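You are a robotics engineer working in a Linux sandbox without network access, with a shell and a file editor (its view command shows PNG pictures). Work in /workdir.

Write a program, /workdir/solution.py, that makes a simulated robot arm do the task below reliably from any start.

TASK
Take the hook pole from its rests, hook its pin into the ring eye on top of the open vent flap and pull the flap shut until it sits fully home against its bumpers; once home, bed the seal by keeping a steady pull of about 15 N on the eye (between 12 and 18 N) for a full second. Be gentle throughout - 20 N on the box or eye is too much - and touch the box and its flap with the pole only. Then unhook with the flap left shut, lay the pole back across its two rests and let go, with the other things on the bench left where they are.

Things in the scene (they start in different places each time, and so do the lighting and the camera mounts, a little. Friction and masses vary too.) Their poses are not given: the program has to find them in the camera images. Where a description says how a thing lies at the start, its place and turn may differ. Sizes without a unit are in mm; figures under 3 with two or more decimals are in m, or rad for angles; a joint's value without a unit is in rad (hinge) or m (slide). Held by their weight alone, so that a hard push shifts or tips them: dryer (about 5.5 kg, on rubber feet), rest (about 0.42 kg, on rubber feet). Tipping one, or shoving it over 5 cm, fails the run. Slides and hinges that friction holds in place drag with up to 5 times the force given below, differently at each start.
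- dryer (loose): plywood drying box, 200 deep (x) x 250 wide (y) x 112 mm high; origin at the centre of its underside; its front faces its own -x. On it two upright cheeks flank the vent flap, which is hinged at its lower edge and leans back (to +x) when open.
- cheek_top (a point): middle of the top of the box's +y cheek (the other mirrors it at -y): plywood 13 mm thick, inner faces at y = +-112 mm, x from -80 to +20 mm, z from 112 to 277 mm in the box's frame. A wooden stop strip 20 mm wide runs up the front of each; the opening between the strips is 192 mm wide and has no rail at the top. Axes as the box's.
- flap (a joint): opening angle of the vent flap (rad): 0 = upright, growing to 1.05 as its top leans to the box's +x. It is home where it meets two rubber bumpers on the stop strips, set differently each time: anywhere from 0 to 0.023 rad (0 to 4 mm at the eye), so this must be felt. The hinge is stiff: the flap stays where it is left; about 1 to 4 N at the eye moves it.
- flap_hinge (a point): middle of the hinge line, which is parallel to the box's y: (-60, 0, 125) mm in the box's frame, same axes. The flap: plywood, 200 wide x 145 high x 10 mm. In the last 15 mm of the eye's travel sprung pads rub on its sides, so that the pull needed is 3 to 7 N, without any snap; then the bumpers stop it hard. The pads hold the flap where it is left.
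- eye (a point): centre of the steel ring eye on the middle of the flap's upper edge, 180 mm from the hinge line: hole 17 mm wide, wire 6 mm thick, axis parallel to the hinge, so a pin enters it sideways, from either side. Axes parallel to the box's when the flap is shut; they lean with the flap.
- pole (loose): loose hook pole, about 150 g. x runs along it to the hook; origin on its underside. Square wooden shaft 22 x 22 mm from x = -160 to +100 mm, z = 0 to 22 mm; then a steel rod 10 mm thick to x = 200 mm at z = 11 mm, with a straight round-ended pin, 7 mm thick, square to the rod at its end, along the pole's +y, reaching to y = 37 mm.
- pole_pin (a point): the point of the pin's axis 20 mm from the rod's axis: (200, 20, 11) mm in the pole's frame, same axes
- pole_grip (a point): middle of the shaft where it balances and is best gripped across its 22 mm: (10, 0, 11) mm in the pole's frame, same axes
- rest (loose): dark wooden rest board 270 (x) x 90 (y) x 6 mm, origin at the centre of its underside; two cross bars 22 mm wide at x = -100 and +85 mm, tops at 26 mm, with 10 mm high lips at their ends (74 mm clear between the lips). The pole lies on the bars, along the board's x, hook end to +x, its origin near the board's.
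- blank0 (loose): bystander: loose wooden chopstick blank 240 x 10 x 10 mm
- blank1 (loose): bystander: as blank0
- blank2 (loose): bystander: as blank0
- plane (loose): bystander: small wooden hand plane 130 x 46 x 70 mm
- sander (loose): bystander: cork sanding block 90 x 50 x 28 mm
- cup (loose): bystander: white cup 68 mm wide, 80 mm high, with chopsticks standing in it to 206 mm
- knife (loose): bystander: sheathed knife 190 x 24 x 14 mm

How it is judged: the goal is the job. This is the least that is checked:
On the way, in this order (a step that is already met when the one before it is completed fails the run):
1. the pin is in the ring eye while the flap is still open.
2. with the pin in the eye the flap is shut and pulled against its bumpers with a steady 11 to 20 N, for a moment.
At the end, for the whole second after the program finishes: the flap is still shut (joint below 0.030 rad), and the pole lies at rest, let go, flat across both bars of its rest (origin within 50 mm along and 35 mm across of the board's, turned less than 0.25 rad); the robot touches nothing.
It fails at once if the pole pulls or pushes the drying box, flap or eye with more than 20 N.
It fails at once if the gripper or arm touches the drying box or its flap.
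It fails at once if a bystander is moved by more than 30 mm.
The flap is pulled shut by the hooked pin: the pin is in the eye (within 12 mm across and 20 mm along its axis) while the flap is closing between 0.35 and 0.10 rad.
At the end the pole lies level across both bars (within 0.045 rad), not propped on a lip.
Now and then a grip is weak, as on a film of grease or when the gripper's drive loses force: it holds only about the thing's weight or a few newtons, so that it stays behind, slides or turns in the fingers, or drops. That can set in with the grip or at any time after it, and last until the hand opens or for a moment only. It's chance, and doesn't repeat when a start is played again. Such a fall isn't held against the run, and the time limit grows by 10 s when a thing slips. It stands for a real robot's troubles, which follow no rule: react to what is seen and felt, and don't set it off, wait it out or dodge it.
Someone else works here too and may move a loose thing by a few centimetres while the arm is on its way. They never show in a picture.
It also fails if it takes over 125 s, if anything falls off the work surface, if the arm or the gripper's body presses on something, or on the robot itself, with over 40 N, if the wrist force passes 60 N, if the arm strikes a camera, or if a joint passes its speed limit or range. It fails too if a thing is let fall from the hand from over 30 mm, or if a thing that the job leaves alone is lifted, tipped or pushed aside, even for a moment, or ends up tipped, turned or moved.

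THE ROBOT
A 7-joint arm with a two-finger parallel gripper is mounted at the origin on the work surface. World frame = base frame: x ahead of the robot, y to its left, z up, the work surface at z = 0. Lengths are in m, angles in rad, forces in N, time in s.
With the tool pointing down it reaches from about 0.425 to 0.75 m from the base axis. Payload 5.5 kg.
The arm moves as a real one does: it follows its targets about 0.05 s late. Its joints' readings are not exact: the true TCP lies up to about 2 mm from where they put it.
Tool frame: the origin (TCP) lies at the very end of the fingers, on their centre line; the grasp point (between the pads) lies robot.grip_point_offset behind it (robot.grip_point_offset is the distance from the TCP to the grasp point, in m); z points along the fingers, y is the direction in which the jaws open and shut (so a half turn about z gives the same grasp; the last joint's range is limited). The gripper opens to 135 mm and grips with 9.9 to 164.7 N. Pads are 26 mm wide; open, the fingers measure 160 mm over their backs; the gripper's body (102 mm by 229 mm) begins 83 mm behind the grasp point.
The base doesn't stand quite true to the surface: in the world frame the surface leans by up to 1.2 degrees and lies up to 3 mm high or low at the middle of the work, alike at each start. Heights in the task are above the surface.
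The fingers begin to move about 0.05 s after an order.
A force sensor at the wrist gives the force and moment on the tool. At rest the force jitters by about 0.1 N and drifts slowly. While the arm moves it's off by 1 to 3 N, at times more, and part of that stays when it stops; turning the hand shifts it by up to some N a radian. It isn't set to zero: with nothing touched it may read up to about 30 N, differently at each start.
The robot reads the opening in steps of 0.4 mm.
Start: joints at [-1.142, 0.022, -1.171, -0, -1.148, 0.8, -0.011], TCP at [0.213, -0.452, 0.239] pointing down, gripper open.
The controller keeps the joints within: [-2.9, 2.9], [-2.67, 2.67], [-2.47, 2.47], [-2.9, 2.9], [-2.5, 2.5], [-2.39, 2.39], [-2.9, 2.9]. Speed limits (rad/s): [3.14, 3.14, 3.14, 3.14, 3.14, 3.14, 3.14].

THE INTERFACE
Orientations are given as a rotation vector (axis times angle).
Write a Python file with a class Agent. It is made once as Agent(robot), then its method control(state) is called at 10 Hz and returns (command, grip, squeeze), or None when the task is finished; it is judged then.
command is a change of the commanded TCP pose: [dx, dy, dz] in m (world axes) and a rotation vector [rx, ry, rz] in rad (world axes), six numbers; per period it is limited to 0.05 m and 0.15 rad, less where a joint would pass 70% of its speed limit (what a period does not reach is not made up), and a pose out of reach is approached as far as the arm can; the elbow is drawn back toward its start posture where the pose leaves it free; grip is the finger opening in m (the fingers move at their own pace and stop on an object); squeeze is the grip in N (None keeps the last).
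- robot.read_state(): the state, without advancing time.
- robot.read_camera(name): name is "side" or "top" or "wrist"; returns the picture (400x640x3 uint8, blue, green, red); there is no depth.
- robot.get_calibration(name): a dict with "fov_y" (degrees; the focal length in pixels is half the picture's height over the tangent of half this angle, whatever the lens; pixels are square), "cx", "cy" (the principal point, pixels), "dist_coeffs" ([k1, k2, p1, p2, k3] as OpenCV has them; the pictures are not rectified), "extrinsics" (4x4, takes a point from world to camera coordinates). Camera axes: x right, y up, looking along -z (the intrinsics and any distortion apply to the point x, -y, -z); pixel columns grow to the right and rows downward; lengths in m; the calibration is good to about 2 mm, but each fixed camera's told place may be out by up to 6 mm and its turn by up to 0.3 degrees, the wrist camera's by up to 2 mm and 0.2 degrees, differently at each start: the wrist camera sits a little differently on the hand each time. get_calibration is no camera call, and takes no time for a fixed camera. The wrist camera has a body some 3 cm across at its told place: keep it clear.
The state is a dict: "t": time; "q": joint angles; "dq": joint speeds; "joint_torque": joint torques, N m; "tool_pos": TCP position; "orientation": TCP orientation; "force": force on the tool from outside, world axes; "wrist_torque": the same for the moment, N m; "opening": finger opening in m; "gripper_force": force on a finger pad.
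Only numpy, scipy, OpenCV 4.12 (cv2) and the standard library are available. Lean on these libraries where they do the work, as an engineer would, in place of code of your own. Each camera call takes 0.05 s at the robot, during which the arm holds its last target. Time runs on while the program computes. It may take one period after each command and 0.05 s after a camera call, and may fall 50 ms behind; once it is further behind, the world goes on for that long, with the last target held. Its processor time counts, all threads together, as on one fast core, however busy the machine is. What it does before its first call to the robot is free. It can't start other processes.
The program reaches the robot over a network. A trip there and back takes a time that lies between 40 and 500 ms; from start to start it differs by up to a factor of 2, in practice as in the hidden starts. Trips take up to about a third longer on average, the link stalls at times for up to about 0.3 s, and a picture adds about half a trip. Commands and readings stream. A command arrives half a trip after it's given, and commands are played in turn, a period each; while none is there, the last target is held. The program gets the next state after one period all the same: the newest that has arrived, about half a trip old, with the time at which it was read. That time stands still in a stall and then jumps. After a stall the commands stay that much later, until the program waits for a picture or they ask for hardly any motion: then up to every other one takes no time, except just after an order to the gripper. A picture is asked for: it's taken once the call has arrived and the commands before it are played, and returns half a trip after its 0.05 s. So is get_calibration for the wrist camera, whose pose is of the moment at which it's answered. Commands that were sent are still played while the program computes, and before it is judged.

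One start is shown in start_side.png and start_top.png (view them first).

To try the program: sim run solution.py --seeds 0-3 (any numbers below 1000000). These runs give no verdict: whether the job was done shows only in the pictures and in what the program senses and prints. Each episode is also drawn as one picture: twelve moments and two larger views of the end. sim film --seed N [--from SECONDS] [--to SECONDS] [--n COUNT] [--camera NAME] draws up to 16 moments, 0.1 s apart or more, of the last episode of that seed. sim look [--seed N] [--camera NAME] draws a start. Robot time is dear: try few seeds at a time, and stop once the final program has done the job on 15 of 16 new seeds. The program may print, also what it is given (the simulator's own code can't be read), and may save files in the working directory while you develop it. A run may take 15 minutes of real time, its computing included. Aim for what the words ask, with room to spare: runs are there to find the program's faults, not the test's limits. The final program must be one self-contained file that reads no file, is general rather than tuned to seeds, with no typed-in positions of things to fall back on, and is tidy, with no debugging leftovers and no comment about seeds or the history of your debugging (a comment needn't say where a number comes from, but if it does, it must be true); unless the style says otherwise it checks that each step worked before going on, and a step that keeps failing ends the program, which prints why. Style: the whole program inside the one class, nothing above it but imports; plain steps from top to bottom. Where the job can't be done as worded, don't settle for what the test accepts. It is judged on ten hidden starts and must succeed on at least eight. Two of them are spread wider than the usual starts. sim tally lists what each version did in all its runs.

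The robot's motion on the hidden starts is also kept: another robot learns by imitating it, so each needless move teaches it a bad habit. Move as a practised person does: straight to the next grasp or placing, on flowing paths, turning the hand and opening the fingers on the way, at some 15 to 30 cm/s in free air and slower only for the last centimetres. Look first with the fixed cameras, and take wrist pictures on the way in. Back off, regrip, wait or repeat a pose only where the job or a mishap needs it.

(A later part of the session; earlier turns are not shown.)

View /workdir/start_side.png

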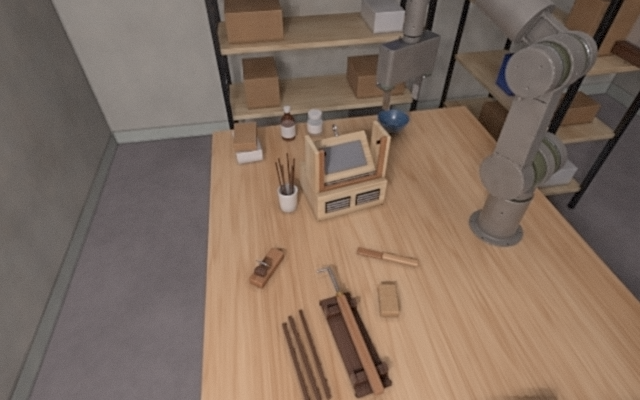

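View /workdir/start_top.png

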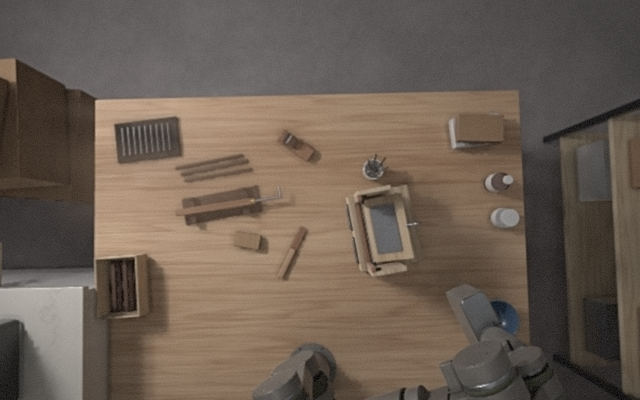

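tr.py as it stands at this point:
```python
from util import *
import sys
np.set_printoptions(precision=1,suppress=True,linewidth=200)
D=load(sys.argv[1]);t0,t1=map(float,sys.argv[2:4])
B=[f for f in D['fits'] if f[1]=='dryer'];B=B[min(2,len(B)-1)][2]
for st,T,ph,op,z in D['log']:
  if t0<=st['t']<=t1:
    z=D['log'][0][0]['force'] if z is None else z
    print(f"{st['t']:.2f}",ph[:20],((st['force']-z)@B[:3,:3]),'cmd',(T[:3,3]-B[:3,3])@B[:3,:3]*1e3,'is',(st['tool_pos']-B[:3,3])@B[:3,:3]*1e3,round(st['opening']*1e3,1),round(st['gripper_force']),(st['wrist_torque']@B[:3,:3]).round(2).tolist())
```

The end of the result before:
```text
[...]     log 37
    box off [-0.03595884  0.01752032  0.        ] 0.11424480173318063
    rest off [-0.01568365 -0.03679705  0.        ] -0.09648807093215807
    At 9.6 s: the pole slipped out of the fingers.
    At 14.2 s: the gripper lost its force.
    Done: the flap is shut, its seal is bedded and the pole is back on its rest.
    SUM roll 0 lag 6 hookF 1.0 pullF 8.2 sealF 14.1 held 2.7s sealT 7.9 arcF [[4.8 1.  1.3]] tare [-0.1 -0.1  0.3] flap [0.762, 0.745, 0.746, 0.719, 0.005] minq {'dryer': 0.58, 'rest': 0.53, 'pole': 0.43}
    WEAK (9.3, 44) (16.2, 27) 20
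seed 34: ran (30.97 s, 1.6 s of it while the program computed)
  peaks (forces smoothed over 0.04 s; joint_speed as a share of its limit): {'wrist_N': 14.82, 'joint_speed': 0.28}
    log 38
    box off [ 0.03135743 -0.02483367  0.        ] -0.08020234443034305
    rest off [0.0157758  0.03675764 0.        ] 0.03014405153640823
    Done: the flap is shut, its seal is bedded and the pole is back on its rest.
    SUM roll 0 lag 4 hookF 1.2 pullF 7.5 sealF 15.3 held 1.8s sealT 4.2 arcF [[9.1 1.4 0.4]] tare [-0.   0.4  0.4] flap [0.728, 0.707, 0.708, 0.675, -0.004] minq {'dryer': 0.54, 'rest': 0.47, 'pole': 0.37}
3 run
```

```bash
cd /workdir && python3 tr.py 39 18 26 | grep "seal\|unhook" | cut -c1-110; python3 tr.py 37 8.4 17 | cut -c1-120 | awk 'NR%2==0'
```

```text
18.52 bed_seal [6.8 1.3 0.2] cmd [-241.9  -19.8  298.2] is [-235.7  -19.6  301.7] 21.5 140 [0.12, -0.52, 0.19]
18.64 bed_seal [7.9 1.5 0.3] cmd [-242.9  -19.8  298.3] is [-238.3  -19.7  300.3] 21.5 140 [0.14, -0.75, 0.24]
18.73 bed_seal [7.1 1.4 0.9] cmd [-243.3  -19.8  298.3] is [-240.2  -19.7  299.3] 21.5 140 [0.09, -0.62, 0.17]
18.84 bed_seal [7.3 1.  1.5] cmd [-243.4  -19.8  298.4] is [-241.1  -19.7  298.9] 21.5 140 [0.06, -0.61, 0.15]
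18.91 bed_seal [7.5 1.  1.3] cmd [-243.4  -19.8  298.4] is [-241.2  -19.7  299. ] 21.5 140 [0.05, -0.6, 0.11]
19.00 bed_seal [7.7 1.8 0.7] cmd [-243.4  -19.8  298.4] is [-241.4  -19.6  299.1] 21.5 140 [0.1, -0.57, 0.16]
19.12 bed_seal [6.9 0.8 0.3] cmd [-244.2  -19.8  298.4] is [-242.2  -19.5  299.1] 21.5 140 [0.01, -0.39, 0.07]
19.23 bed_seal [7.1 0.7 0.3] cmd [-244.7  -19.8  298.5] is [-242.4  -19.5  299.2] 21.5 140 [-0.0, -0.35, 0.05]
19.34 bed_seal [6.9 0.5 0.3] cmd [-245.   -19.8  298.5] is [-242.5  -19.5  299.3] 21.5 140 [-0.06, -0.25, -0.0
19.42 bed_seal [7.  0.4 0.1] cmd [-245.1  -19.8  298.5] is [-242.6  -19.4  299.3] 21.5 140 [-0.07, -0.27, -0.0
19.54 bed_seal [7.1 0.7 0.1] cmd [-245.1  -19.8  298.5] is [-242.9  -19.4  299.5] 21.5 140 [-0.02, -0.3, 0.05]
19.63 bed_seal [ 7.1  0.7 -0.1] cmd [-245.6  -19.8  298.5] is [-243.5  -19.5  299.4] 21.5 140 [-0.02, -0.3, 0.
19.72 bed_seal [ 7.2  0.4 -0.2] cmd [-246.2  -19.8  298.5] is [-243.7  -19.5  299.4] 21.5 140 [-0.03, -0.24, 0
19.82 bed_seal [ 7.1  0.2 -0.1] cmd [-246.5  -19.8  298.5] is [-243.9  -19.4  299.5] 21.5 140 [-0.06, -0.19, -
19.92 bed_seal [ 7.   0.3 -0.2] cmd [-246.7  -19.8  298.5] is [-244.   -19.4  299.5] 21.5 140 [-0.08, -0.18, -
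20.04 bed_seal [ 7.2  0.2 -0.2] cmd [-246.7  -19.8  298.5] is [-244.1  -19.3  299.7] 21.5 140 [-0.05, -0.19, -
20.14 bed_seal [ 8.6  0.7 -0.3] cmd [-246.9  -19.8  298.4] is [-244.6  -19.4  299.6] 21.5 140 [0.03, -0.55, 0.
20.24 bed_seal [10.3  0.9 -0.3] cmd [-247.1  -19.8  298.4] is [-244.7  -19.5  299.6] 21.5 140 [0.13, -0.89, 0.
20.33 bed_seal [11.   1.1 -0.2] cmd [-247.3  -19.8  298.4] is [-244.8  -19.5  299.6] 21.5 140 [0.17, -0.99, 0.
20.43 bed_seal [11.4  1.1 -0.3] cmd [-247.4  -19.8  298.4] is [-244.8  -19.5  299.6] 21.5 140 [0.16, -1.04, 0.
20.52 bed_seal [11.9  1.1 -0.5] cmd [-247.4  -19.8  298.4] is [-244.9  -19.5  299.7] 21.5 140 [0.18, -1.1, 0.2
20.52 bed_seal [11.9  1.1 -0.5] cmd [-247.4  -19.8  298.4] is [-244.9  -19.5  299.7] 21.5 140 [0.18, -1.1, 0.2
20.73 bed_seal [12.9  1.4 -0.7] cmd [-247.5  -19.8  298.4] is [-245.   -19.5  299.9] 21.5 140 [0.21, -1.24, 0.
20.80 bed_seal [13.   1.2 -0.7] cmd [-247.7  -19.8  298.3] is [-245.   -19.5  299.9] 21.5 140 [0.21, -1.25, 0.
20.94 bed_seal [13.7  0.8 -0.8] cmd [-247.7  -19.8  298.3] is [-245.   -19.4  299.9] 21.5 140 [0.12, -1.42, 0.
21.02 bed_seal [13.5  1.2 -0.8] cmd [-247.8  -19.8  298.3] is [-245.   -19.5  300. ] 21.5 140 [0.2, -1.31, 0.2
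21.13 bed_seal [13.9  1.3 -1.1] cmd [-247.8  -19.8  298.2] is [-245.1  -19.5  300. ] 21.5 140 [0.18, -1.38, 0.
21.23 bed_seal [14.   1.6 -1.1] cmd [-247.8  -19.8  298.2] is [-245.1  -19.4  300.1] 21.5 140 [0.23, -1.43, 0.
21.34 bed_seal [14.3  1.5 -1.4] cmd [-247.8  -19.8  298.1] is [-245.2  -19.4  300.1] 21.5 140 [0.21, -1.46, 0.
21.44 bed_seal [14.5  1.4 -1.4] cmd [-247.8  -19.8  298.1] is [-245.2  -19.4  300.2] 21.5 140 [0.2, -1.45, 0.2
21.54 bed_seal [14.5  1.3 -1.4] cmd [-247.8  -19.8  298.1] is [-245.2  -19.4  300.2] 21.5 140 [0.17, -1.45, 0.
21.62 bed_seal [14.4  1.2 -1.4] cmd [-247.8  -19.8  298.1] is [-245.3  -19.3  300.2] 21.5 140 [0.15, -1.44, 0.
21.74 bed_seal [14.5  1.2 -1.4] cmd [-247.8  -19.8  298.1] is [-245.3  -19.3  300.2] 21.5 140 [0.15, -1.43, 0.
21.84 bed_seal [14.5  1.2 -1.3] cmd [-247.8  -19.8  298.1] is [-245.4  -19.2  300.2] 21.5 140 [0.14, -1.42, 0.
21.90 bed_seal [14.4  1.1 -1.4] cmd [-247.8  -19.8  298.1] is [-245.4  -19.2  300.3] 21.5 140 [0.14, -1.41, 0.
22.03 bed_seal [14.4  1.  -1.5] cmd [-247.8  -19.8  298.1] is [-245.4  -19.2  300.3] 21.5 140 [0.11, -1.4, 0.1
22.13 bed_seal [14.5  1.1 -1.7] cmd [-247.8  -19.8  298.1] is [-245.5  -19.2  300.3] 21.5 140 [0.1, -1.39, 0.1
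22.23 unhook/unhook [14.6  1.  -1.6] cmd [-247.6  -19.8  298.1] is [-245.5  -19.2  300.3] 21.5 140 [0.09, -1.3
22.33 unhook/unhook [14.5  0.8 -1.6] cmd [-246.9  -19.8  298.1] is [-245.5  -19.1  300.3] 21.5 140 [0.08, -1.3
22.43 unhook/unhook [14.6  0.8 -1.7] cmd [-245.6  -19.8  298.1] is [-245.5  -19.1  300.4] 21.5 140 [0.06, -1.3
22.52 unhook/unhook [14.5  0.9 -1.6] cmd [-244.1  -19.8  298.1] is [-245.5  -19.1  300.4] 21.5 140 [0.06, -1.3
22.62 unhook/unhook [14.5  0.7 -1.7] cmd [-242.7  -20.1  298.1] is [-245.6  -19.1  300.4] 21.5 140 [0.04, -1.3
22.71 unhook/unhook [14.5  0.7 -1.7] cmd [-241.6  -21.9  298.1] is [-245.6  -19.1  300.4] 21.5 140 [0.05, -1.3
22.78 unhook/unhook [14.4  0.7 -1.7] cmd [-241.1  -25.8  298.1] is [-245.5  -19.1  300.4] 21.5 140 [0.05, -1.3
22.94 unhook/unhook [13.3  2.2  0. ] cmd [-241.   -31.3  298.1] is [-245.1  -19.5  299.5] 21.5 140 [0.34, -1.5
23.02 unhook/unhook [5.2 1.3 0.2] cmd [-241.   -37.3  298.1] is [-244.6  -20.1  298.8] 21.5 140 [0.16, -0.23, 
23.14 unhook/unhook [-0.2  0.5  0.1] cmd [-241.   -43.1  298.2] is [-243.7  -20.   298.7] 21.5 140 [-0.02, 1.0
23.24 unhook/unhook [0.7 0.4 0.2] cmd [-241.   -47.7  298.2] is [-241.2  -22.   299.1] 21.5 140 [-0.03, 1.12, 
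23.33 unhook/unhook [0.1 0.4 0.1] cmd [-241.   -50.2  298.2] is [-239.6  -26.5  299.6] 21.5 140 [-0.04, 1.07, 
23.42 unhook/unhook [0.1 0.9 0.5] cmd [-241.   -50.8  298.2] is [-239.8  -32.   299.4] 21.5 140 [-0.07, 1.11, 
23.50 unhook/unhook [-0.3  0.5 -0.2] cmd [-241.   -50.8  298.2] is [-240.1  -37.5  299.2] 21.5 140 [-0.08, 1.1
8.61 hook_eye [-2.3  0.8  7.4] cmd [-485.2 -121.6   32.6] is [-485.5 -121.2   29.6] 21.5 140 [0.07, 0.51, 0.12]
8.79 hook_eye [-2.2  1.3  8.2] cmd [-485.4 -121.9   47.6] is [-485.2 -121.3   29.6] 21.5 140 [0.15, 0.4, 0.17]
9.02 hook_eye [-0.   0.3 -0.4] cmd [-484.2 -122.2   77. ] is [-484.6 -121.8   29.7] 21.5 140 [-0.02, 1.19, 0.04]
9.20 hook_eye [ 0.3  0.3 -3.2] cmd [-476.5 -122.3  118.9] is [-485.1 -121.8   33. ] 21.5 140 [-0.07, 1.25, 0.01]
9.41 hook_eye [0.5 0.1 2.2] cmd [-461.9 -122.1  170.2] is [-486.1 -124.    56.5] 21.9 14 [-0.1, 0.88, -0.03]
9.60 brake [-0.5 -0.3 -0.3] cmd [-447.3 -121.7  211.9] is [-483.9 -123.7   84.9] 4.1 0 [-0.08, 0.96, -0.0]
9.78 brake [-0.2 -1.  -1.7] cmd [-443.6 -121.6  222.4] is [-475.7 -122.7  125. ] 0.4 0 [-0.08, 0.97, 0.0]
10.01 look_at_pole [-0.  -0.7 -0.4] cmd [-447.9 -121.8  218.8] is [-457.5 -122.2  185.6] 0.4 0 [-0.06, 0.89, 0.0]
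10.16 look_at_pole [0.9 0.  1.2] cmd [-468.7 -122.8  201. ] is [-447.3 -121.6  213.9] 0.4 0 [-0.06, 0.69, -0.0]
10.41 look_at_pole [-0.1  0.1 -0.2] cmd [-498.9 -124.3  175.1] is [-443.5 -121.7  222.9] 4.9 0 [-0.09, 0.88, -0.01]
10.56 look_at_pole [ 1.8 -0.7  1.5] cmd [-514.8 -125.1  161.5] is [-444.6 -121.8  222.7] 32.0 0 [-0.11, 0.61, -0.04]
10.77 look_at_pole [0.9 0.5 0.5] cmd [-517.2 -125.2  159.5] is [-466.3 -120.2  203.5] 57.3 0 [-0.07, 0.82, 0.0]
10.98 take_pole [-0.8 -0.4 -1. ] cmd [-516.6 -125.2  156.8] is [-498.2 -122.   175.7] 58.1 0 [-0.08, 1.04, 0.0]
11.79 take_pole [ 0.2 -0.3 -0.1] cmd [-511.2 -125.7  130.1] is [-516.8 -124.9  160.2] 58.1 0 [-0.08, 0.93, -0.0]
12.02 take_pole [ 0.1 -0.2 -0. ] cmd [-503.4 -126.3   91.2] is [-516.9 -125.   160.1] 58.1 0 [-0.07, 0.92, 0.0]
12.22 take_pole [-0.5 -0.2  2.8] cmd [-498.6 -126.6   61.2] is [-515.3 -127.2  150.4] 58.1 0 [-0.07, 0.81, -0.0]
12.43 take_pole [1.2 0.  1. ] cmd [-497.9 -126.4   44. ] is [-509.  -128.2  112.3] 58.1 0 [-0.08, 0.87, -0.02]
12.62 take_pole [ 0.3 -0.2 -1.2] cmd [-497.7 -126.2   32.5] is [-502.4 -128.2   77.3] 58.1 0 [-0.07, 0.98, -0.0]
12.82 take_pole [-0.2  0.4 -0.3] cmd [-497.7 -126.2   30.7] is [-498.6 -127.1   54.1] 58.1 0 [-0.06, 0.93, -0.0]
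12.99 take_pole [0.1 0.3 0.2] cmd [-497.7 -126.2   30.7] is [-497.8 -126.4   40.2] 58.1 0 [-0.06, 0.94, -0.0]
13.24 take_pole [ 0.5 -0.1 -0.6] cmd [-497.7 -126.2   30.7] is [-497.4 -126.1   31.7] 58.1 0 [-0.05, 0.96, 0.0]
13.43 take_pole [ 0.4 -0.   0.1] cmd [-497.7 -126.2   30.7] is [-497.4 -126.    31.2] 57.7 0 [-0.06, 0.93, -0.01]
13.61 take_pole [ 0.5 -0.  -0.1] cmd [-497.7 -126.2   30.7] is [-497.6 -125.9   31.1] 29.4 0 [-0.05, 0.94, 0.01]
13.78 hook_eye [ 0.4 -0.2  1.4] cmd [-497.7 -126.2   33.7] is [-497.6 -125.9   31.1] 21.5 140 [-0.16, 0.75, -0.06]
13.98 hook_eye [ 0.7 -0.1  0.3] cmd [-497.9 -126.5   48.7] is [-497.6 -125.9   31.1] 21.9 28 [-0.16, 0.79, -0.03]
14.23 brake [ 0.3  0.4 -1.7] cmd [-497.5 -126.7   69.6] is [-497.3 -126.    30.6] 21.9 27 [-0.05, 1.2, 0.01]
14.43 brake [ 0.5  0.3 -2.2] cmd [-497.4 -126.8   74.8] is [-496.5 -126.8   32. ] 21.9 27 [-0.06, 1.22, -0.01]
14.60 lay_down [ 0.4  0.  -3.1] cmd [-496.  -125.7   73.1] is [-497.8 -127.7   46.5] 21.9 27 [-0.06, 1.23, 0.0]
15.53 lay_down [ 0.2  0.  -1.5] cmd [-483.7 -116.5   57.9] is [-497.  -126.7   75.2] 21.9 27 [-0.07, 1.19, -0.0]
15.68 lay_down [ 0.2  0.2 -2.7] cmd [-477.5 -111.8   45. ] is [-497.  -126.7   75.2] 21.9 27 [-0.03, 1.28, 0.02]
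15.91 lay_down [-0.8 -0.2 -1.1] cmd [-477.4 -111.7   37.1] is [-491.2 -123.5   70.1] 21.9 27 [-0.12, 1.23, -0.03]
16.12 lay_down [ 0.6 -0.8 -1.7] cmd [-477.3 -111.6   32. ] is [-480.  -115.5   54.4] 21.9 27 [-0.11, 1.2, 0.01]
16.32 lay_down/let_go [ 0.5 -0.  -1.4] cmd [-477.3 -111.6   31.5] is [-477.3 -111.5   45.1] 21.9 27 [-0.12, 1.17, -0.0]
16.52 lay_down/let_go [ 0.3 -0.  -2.1] cmd [-477.3 -111.6   31.5] is [-477.6 -109.9   38.6] 21.9 27 [-0.12, 1.17, 0.0]
16.69 lay_down/let_go [ 0.1 -0.  -1.8] cmd [-477.3 -111.6   31.5] is [-476.6 -110.1   34.1] 21.9 27 [-0.13, 1.19, -0.01]
16.93 lay_down/let_go [ 0.1 -0.2 -0.3] cmd [-477.4 -111.7   34.2] is [-476.2 -110.3   33. ] 48.6 0 [-0.11, 0.94, -0.01]
```

```bash
cd /workdir && sed -n 1,325p solution.py
```

```text
from collections import deque
from types import SimpleNamespace

import cv2
import numpy as np
from scipy.spatial.transform import Rotation, Slerp


class Agent:
    """Shuts the drying box's flap with the hook pole.

    The steps are generators that yield one command a period. Poses are 4x4 matrices; the pole's frame is put
    at its balance point. The hand holds the pole leaning back, so that the wrist camera sees pin and eye together.
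    """

    PERIOD = 0.1
    TRIES = 7
    SPEED = 0.28
    SQUEEZE = 140.0
    OPENING = 0.058
    SEAL_FORCE = 15.0
    STIFFNESS = 5000.0                         # N/m of commanded travel against the bumpers, taken on the high side
    SHOULDER = np.array([0.0, 0.0, 0.2785])
    HAND_LENGTH = 0.415                        # from the wrist's last bending joint to the TCP
    REACH = 0.85                               # from the shoulder to that joint, short of a straight arm
    HINGE = np.array([-0.060, 0.0, 0.125])
    EYE = np.array([-0.060, 0.0, 0.307])       # 2 mm above its true place, as the box's outline is fitted a little low
    PIN = np.array([0.190, 0.020, 0.0])
    FERRULE = np.array([0.090, 0.0, 0.011])
    PLAY = 0.005                               # of the pin in the eye, from its centre
    ASIDE = 0.031                              # slide along the pin that takes it out of the eye
    ON_REST = np.array([0.010, 0.0, 0.037])    # the pole's place in the rest's frame
    GREY, STEEL, BRASS, RED, DARK, WOOD = range(6)
    WORTH = np.array([1, 1, 1, 1, 1, 0.4], np.float32)    # how much an edge of each material says about a match

    class Mishap(Exception):
        """A step did not work."""

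    def __init__(self, robot):
        cv2.setNumThreads(1)
        self.build_models()
        self.bench = self.frame((0, 0, 0.0068), (0.0142, 0.0135, 0))    # the surface, as it leans against the base
        self.turns = [self.bench @ self.frame(rotvec=(0, 0, yaw)) for yaw in np.radians(np.arange(0, 360, 10))]
        self.places = self.grid(np.arange(0.28, 0.8, 0.012), np.arange(-0.5, 0.56, 0.012), [0]) @ self.bench[:3, :3].T
        self.flip = np.eye(4)                                # a half turn, should the pole land upside down
        self.spots = [0.0]                                   # where to grip, from the balance point
        self.robot = robot
        self.wrist_calibration = robot.get_calibration('wrist')
        self.state = robot.read_state()
        self.start = self.target = self.hand()
        self.wrist_camera = np.linalg.inv(self.wrist_calibration['extrinsics'] @ self.start)
        self.trail = deque([self.target[:3, 3]] * 15, 15)    # the last commanded places, newest first
        self.lag = 6                                         # periods until a command shows in the state
        self.opening, self.squeeze = self.state['opening'], self.SQUEEZE
        self.dryer = self.rest = self.pole = None
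        self.held = None                                     # the pole in the tool frame, while it is gripped
        self.gripped = self.grip_spread = None               # the same when the fingers closed, and its covariance
        self.roll = 0.0                                      # of the pole about its length, at the box
        self.zero = None                                     # the force reading with nothing touched
        self.fallen = self.slipped = self.hooked = self.sealed = False
        self.limp = 0                                        # periods for which the gripper has lacked force
        self.steps = self.job()

    def control(self, state):
        self.state = state
        command = next(self.steps, None)
        return None if command is None else (command, self.opening, self.squeeze)

    # ---------------------------------------------------------------- the job

    def job(self):
        for _ in range(self.TRIES):
            try:
                yield from self.work()
                print('Done: the flap is shut, its seal is bedded and the pole is back on its rest.')
                return
            except self.Mishap as mishap:
                print(f"At {self.state['t']:.1f} s: {mishap}.")
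                yield from self.brake()
        print('Giving up: that was one mishap too many.')

    def work(self):
        """Does what is still to be done. After a mishap it first gets clear, and renews a grip that slipped."""
        if self.rest is None:
            self.survey()
        if self.hooked:
            yield from self.back_out()
        if self.held is None:
            if self.pole is None:
                yield from self.find_pole()
            yield from self.look_at_pole()
            if self.sealed and self.lies_on_rest(self.pole.pose):
                return
            yield from self.take_pole()
        if (self.slipped or self.limp or self.fallen) and not self.sealed:
            yield from self.lay_down()
            yield from self.take_pole()
        if not self.sealed:
            yield from self.hook_eye()
            yield from self.pull_shut()
            yield from self.bed_seal()
            yield from self.unhook()
        yield from self.lay_down()

    def survey(self):
        """Finds the box, the rest and the pole with the fixed cameras."""
        views = self.fixed_views()
        self.find_dryer(views, 0.75)
        rest = self.find_rest(views)
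        ways = rest.pose, rest.pose @ self.frame(rotvec=(0, 0, np.pi))
        poles = [[self.pole_on(way, [view]) for view in views] for way in ways]
        best = np.argmax([top.quality + side.quality + 0.05 * top.pose[:3, 0] @ self.dryer.pose[:3, 0]
                          for top, side in poles])
        rest.pose, self.pole = ways[best], poles[best][0]
        self.require(self.pole.quality > 0.2, 'the pole is not on its rest')
        self.rest = rest

    def look_at_pole(self):
        """Brings the open hand above the pole and finds it from there."""
        self.opening, self.squeeze = self.OPENING, self.SQUEEZE
        guess, self.pole = self.pole, None
        above = self.reachable(self.frame(guess.pose[:3, 0] * -0.03 + (0, 0, 0.13)) @ self.grasp_for(guess.pose))
        yield from self.travel(*self.route(self.target, above))
        view = yield from self.wrist_view()
        if self.lies_on_rest(guess.pose, margin=2):
            self.spots = [0.0]
            self.see_rest(view, 0.004)
            pole = self.pole_on(self.rest.pose, [view])
        else:
            self.opening = 0.042    # other things may lie close
            pole = self.pole_near(guess.pose, [view], 0.03)
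            self.require(pole.quality > 0.25, 'the pole is not where it was seen')
            yield from self.travel((self.reachable(self.raised(self.grasp_for(pole.pose), 0.06)), 0.15))
            pole = self.pole_near(pole.pose, [view, (yield from self.wrist_view())], 0.01)
        self.require(pole.quality > 0.3, 'the pole is not where it was seen')
        self.pole = pole

    def take_pole(self):
        """Lowers the fingers round the shaft and grips it."""
        grasp = self.grasp_for(self.pole.pose)
        self.fallen = not self.lies_on_rest(self.pole.pose, margin=2)
        if self.fallen:
            yield from self.feel_down(grasp)
        else:
            yield from self.travel((self.raised(grasp, 0.035), 0.2), (grasp, 0.08))
        self.opening = 0.0
        for _ in range(20):
            yield from self.step(self.target)
            if self.state['gripper_force'] > 0.9 * self.SQUEEZE:
                break
        if self.state['gripper_force'] < 0.9 * self.SQUEEZE or not 0.018 < self.state['opening'] < 0.026:
            yield from self.let_go()
            raise self.Mishap('the fingers did not close firmly on the shaft')
        self.held = self.gripped = np.linalg.solve(self.hand(), self.pole.pose)
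        self.grip_spread = self.pole.spread + self.spread(.0007, .003, .0007, .01, .003, .02)
        self.slipped, self.limp = False, 0

    def hook_eye(self):
        """Carries the pole to the flap, lines the pin up beside the eye and slides it in."""
        self.choose_roll(self.held)
        yield from self.carry_to(self.short_of_eye())
        view = yield from self.wrist_view()
        self.check_grip(view)
        dryer = self.locate(self.dryer_model, [view], self.dryer.pose, self.dryer.angle, 0.06, 0.2,
                            self.spread(.02, .02, .003, .005, .005, .1, .1))
        if dryer.quality < 0.4:
            self.find_dryer(self.fixed_views(), self.dryer.angle)
            raise self.Mishap('the drying box is not where it was seen')
        self.dryer = dryer
        self.choose_roll(self.held)
        yield from self.travel((self.hooked_hand(self.dryer.angle, aside=self.ASIDE), 0.15))
        self.hooked = True
        view = yield from self.wrist_view()
        self.check_grip(view)
        self.see_flap(view, self.dryer.angle)
        self.zero = self.state['force']
        yield from self.travel((self.hooked_hand(self.dryer.angle, aside=self.ASIDE - 0.005), 0.03),
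                               (self.hooked_hand(self.dryer.angle), 0.035), limit=9)

    def pull_shut(self):
        """Draws the flap a little way, sees that it follows, and swings it to just short of the bumpers."""
        start, short = self.dryer.angle, 0.022
        if start > short + 0.1:
            yield from self.travel((self.hooked_hand(start - 0.055, lead=self.PLAY), 0.04), limit=15)
            view = yield from self.wrist_view()
            self.check_grip(view)
            self.see_flap(view, start - 0.04)
            self.require(self.dryer.angle < start - 0.012, 'the flap does not follow the pin')
            start -= 0.055
        if start > short:
            angles = np.linspace(start, short, 21)[1:]
            yield from self.travel(*[(self.hooked_hand(angle, lead=self.PLAY), 0.09 if angle > 0.1 else 0.04)
                                     for angle in angles], limit=16)
        self.dryer.angle = min(start, short)

    def bed_seal(self):
        """Feels for the bumpers and holds the pull. Travel still on its way counts as force to come."""
        start, axes = self.target, self.dryer.pose[:3, :3]
        drawn, lift, since = [0.0] * (self.lag + 2), 0.0, None
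        for _ in range(200):
            before = self.state['t']
            yield from self.step(self.frame(axes @ (-drawn[-1], 0, lift)) @ start)
            now, force = self.state['t'], (self.state['force'] - self.zero) @ axes
            pull = np.linalg.norm(force) * np.sign(force[0])
            since = (since or now) if abs(pull - self.SEAL_FORCE) < 1.5 else None
            if since and now - since > 1.2:
                return
            advance = 0.0
            if now > before and abs(pull - self.SEAL_FORCE) > 0.5:
                wanted = min((self.SEAL_FORCE + 0.4 - pull) / self.STIFFNESS, 0.0018)
                advance = 0.7 * (wanted - (drawn[-1] - drawn[-self.lag - 1]))
                advance = max(advance, 0) if wanted > 0 else min(advance, 0)
                lift = np.clip(lift + 4e-5 * force[2], -0.003, 0.003)
            drawn.append(drawn[-1] + advance)
            if drawn[-1] > 0.18 * self.dryer.angle + 0.014:
                break
        self.slipped = True
        raise self.Mishap('the pull does not build up')

    def unhook(self):
        """Eases off, slides the pin out and sees that the flap stayed shut."""
        back = -self.dryer.pose[:3, 0]
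        eased = self.frame(back * (back @ (self.hand() - self.target)[:3, 3] - self.PLAY + 0.0005)) @ self.target
        self.sealed = True
        yield from self.travel((eased, 0.015), (self.slid_out(eased), 0.06))
        view = yield from self.wrist_view()
        self.see_held(view)
        self.see_flap(view, 0.01)
        self.sealed = self.dryer.angle < 0.035
        self.require(self.sealed, 'the flap did not stay shut')
        self.require(abs(self.pin_from_eye(view.hand @ self.held)[1]) > 0.023, 'the pin did not leave the eye')
        self.hooked = False

    def lay_down(self):
        """Carries the pole to its rest, sets it on the bars, lets go and sees that it lies there."""
        if np.linalg.norm((self.placing_hand() - self.target)[:3, 3]) > 0.06:
            yield from self.carry_to(self.reachable(self.raised(self.placing_hand(), 0.11)))
        view = yield from self.wrist_view()
        self.see_held(view)
        self.see_rest(view, 0.001)
        place = self.raised(self.placing_hand(), 0.004 if self.slipped else 0.0012)
        if self.slipped:
            self.squeeze = 12.0    # loose enough for the bars to level the pole
        yield from self.travel((self.raised(place, 0.02), 0.18), (place, 0.04))
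        yield from self.let_go()
        self.spots = [0.0]
        view = yield from self.wrist_view()
        self.see_rest(view, 0.001)
        self.pole = self.pole_on(self.rest.pose, [view])
        self.require(self.pole.quality > 0.3 and self.lies_on_rest(self.pole.pose),
                     'the pole does not lie well on its rest')

    def let_go(self):
        self.opening, self.squeeze, self.held = self.OPENING, self.SQUEEZE, None
        for _ in range(20):
            yield from self.step(self.target)
            if self.state['opening'] > 0.03:
                break
        yield from self.travel((self.reachable(self.raised(self.target, 0.11)), 0.2))

    # ---------------------------------------------------------------- after a mishap

    def back_out(self):
        """Takes the pin out of the eye, or away from it, and the hand away from the flap."""
        view = yield from self.wrist_view()
        self.see_held(view)
        self.see_flap(view, None)
        gap = self.pin_from_eye(view.hand @ self.held)
        if abs(gap[1]) < 0.024:
            slide = (self.held - self.gripped)[:3, 3] @ self.held[:3, 0]
            if slide > 0.012 and np.linalg.norm(gap[::2]) < 0.012:
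                # The eye pushes a pole that slid back to its balance, so that it won't swing down when unhooked.
                for lead in (-self.PLAY, 0):
                    hand = self.hooked_pole(self.dryer.angle, lead) @ np.linalg.inv(self.gripped)
                    yield from self.travel((hand, 0.03))
            elif np.linalg.norm(gap[::2]) < 0.012:
                yield from self.travel((self.frame(self.dryer.pose[:3, :3] @ (gap * (-1, 0, -1))) @ self.target, 0.03))
            yield from self.travel((self.slid_out(self.target), 0.05))
        self.hooked = False
        yield from self.travel((self.reachable(self.target @ self.frame(-0.1 * self.sight())), 0.15))

    def find_pole(self):
        """Looks for a fallen pole with the fixed cameras, from out of their way."""
        self.opening = self.OPENING
        clear = self.reachable(self.raised(self.target, max(0.36 - self.target[2, 3], 0)))
        yield from self.travel((clear, 0.2), *self.route(clear, self.raised(self.start, 0.12)))
        views = self.fixed_views()
        pole = self.fallen_pole(views)
        self.require(pole.quality > 0.35, 'the pole is not to be seen')
        self.pole, self.spots = pole, self.clear_spots(views[0], pole.pose)

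    def clear_spots(self, view, pole):
        """Places to grip along the shaft, first those with the plainest bench beside them."""
        along = np.arange(-0.09, 0.066, 0.005)
        patch = self.grid([-0.04, -0.032, -0.024, 0.024, 0.032, 0.04], along, [0])[:, (1, 0, 2)]
        point = self.carry(np.linalg.solve(view.camera, pole), patch)
        u, v = np.float32(point[:, :2] / point[:, 2:] * view.focal + view.centre).T.reshape(2, len(along), -1)
        colour = cv2.remap(view.colour, u.copy(), v.copy(), cv2.INTER_LINEAR)
        clutter = np.linalg.norm(colour - np.median(colour, axis=(0, 1)), axis=2).mean(1)
        spots = [0.0, 0.02, -0.025, 0.045, -0.05, -0.07]
        return sorted(spots, key=lambda spot: clutter[np.abs(along - spot) < 0.021].max() + 60 * abs(spot))

    def feel_down(self, grasp):
        """Lowers the fingers round a fallen pole; if they land on something, the next spot gets its turn."""
        yield from self.travel((self.raised(grasp, 0.06), 0.15), (self.raised(grasp, 0.032), 0.1))
        for _ in range(self.lag):
            yield from self.step(self.target)
        self.zero = self.state['force']
        try:
            yield from self.travel((grasp, 0.012), limit=6)
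        except self.Mishap:
            if (self.hand() - grasp)[2, 3] < 0.009:    # only a thin thing, such as the rest's board
                return (yield from self.travel((self.raised(self.hand(), 0.002), 0.02)))
            self.spots = self.spots[1:] + self.spots[:1]
            yield from self.travel((self.raised(grasp, 0.06), 0.1))
            raise self.Mishap('something lies in the way of the fingers') from None

    def require(self, condition, complaint):
        if not condition:
            raise self.Mishap(complaint)

    # ---------------------------------------------------------------- where the hand goes

    def stretch(self, hand):
        """From the shoulder to the wrist, for a pose of the hand."""
```

```bash
cd /workdir && python3 - <<'E'
s=open('solution.py').read()
def rep(a,b):
    global s
    assert s.count(a)==1,a
    s=s.replace(a,b)
rep('''                print(f"At {self.state['t']:.1f} s: {mishap}.")
                yield from self.brake()
        print('Giving up: that was one mishap too many.')
''','''                reason = str(mishap)
                print(f"At {self.state['t']:.1f} s: {reason}.")
                yield from self.brake()
        print(f'Giving up after {self.TRIES} tries: {reason}.')
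''')
rep('''                return (yield from self.travel((self.raised(self.hand(), 0.002), 0.02)))
''','''                yield from self.travel((self.raised(self.hand(), 0.002), 0.02))
                return
''')
rep('''    def let_go(self):
''','''    def let_go(self):
        """Opens the fingers and lifts the hand clear."""
''')
open('solution.py','w').write(s)
E
sim run solution.py --seeds 40-47
```

```text
seed 40: ran (35.78 s, 1.5 s of it while the program computed)
  peaks (forces smoothed over 0.04 s; joint_speed as a share of its limit): {'wrist_N': 14.6, 'joint_speed': 0.3}
  printed:
    At 8.5 s: the gripper lost its force.
    At 8.8 s: the pole slipped out of the fingers.
    Done: the flap is shut, its seal is bedded and the pole is back on its rest.
seed 41: ran (34.04 s, 1.53 s of it while the program computed)
  peaks (forces smoothed over 0.04 s; joint_speed as a share of its limit): {'wrist_N': 14.56, 'joint_speed': 0.36}
  printed:
    Done: the flap is shut, its seal is bedded and the pole is back on its rest.
seed 42: ran (32.33 s, 1.41 s of it while the program computed)
  peaks (forces smoothed over 0.04 s; joint_speed as a share of its limit): {'wrist_N': 14.72, 'joint_speed': 0.28}
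  printed:
    Done: the flap is shut, its seal is bedded and the pole is back on its rest.
seed 43: ran (33.33 s, 1.46 s of it while the program computed)
  peaks (forces smoothed over 0.04 s; joint_speed as a share of its limit): {'wrist_N': 14.67, 'joint_speed': 0.26}
  printed:
    Done: the flap is shut, its seal is bedded and the pole is back on its rest.
seed 44: ran (29.95 s, 1.52 s of it while the program computed)
  peaks (forces smoothed over 0.04 s; joint_speed as a share of its limit): {'wrist_N': 14.69, 'joint_speed': 0.31}
  printed:
    Done: the flap is shut, its seal is bedded and the pole is back on its rest.
seed 45: ran (33.97 s, 1.24 s of it while the program computed)
  peaks (forces smoothed over 0.04 s; joint_speed as a share of its limit): {'wrist_N': 14.01, 'joint_speed': 0.33}
  printed:
    Done: the flap is shut, its seal is bedded and the pole is back on its rest.
seed 46: ran (33.3 s, 1.45 s of it while the program computed)
  peaks (forces smoothed over 0.04 s; joint_speed as a share of its limit): {'wrist_N': 14.62, 'joint_speed': 0.27}
  printed:
    Done: the flap is shut, its seal is bedded and the pole is back on its rest.
seed 47: ran (31.68 s, 1.46 s of it while the program computed)
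  peaks (forces smoothed over 0.04 s; joint_speed as a share of its limit): {'wrist_N': 14.72, 'joint_speed': 0.27}
  printed:
    Done: the flap is shut, its seal is bedded and the pole is back on its rest.
seed 40 drawn, picture: /workdir/pics/film_60_40.png
seed 41 drawn, picture: /workdir/pics/film_60_41.png
seed 42 drawn, picture: /workdir/pics/film_60_42.png
seed 43 drawn, picture: /workdir/pics/film_60_43.png
seed 44 drawn, picture: /workdir/pics/film_60_44.png
seed 45 drawn, picture: /workdir/pics/film_60_45.png
seed 46 drawn, picture: /workdir/pics/film_60_46.png
seed 47 drawn, picture: /workdir/pics/film_60_47.png
8 run
```

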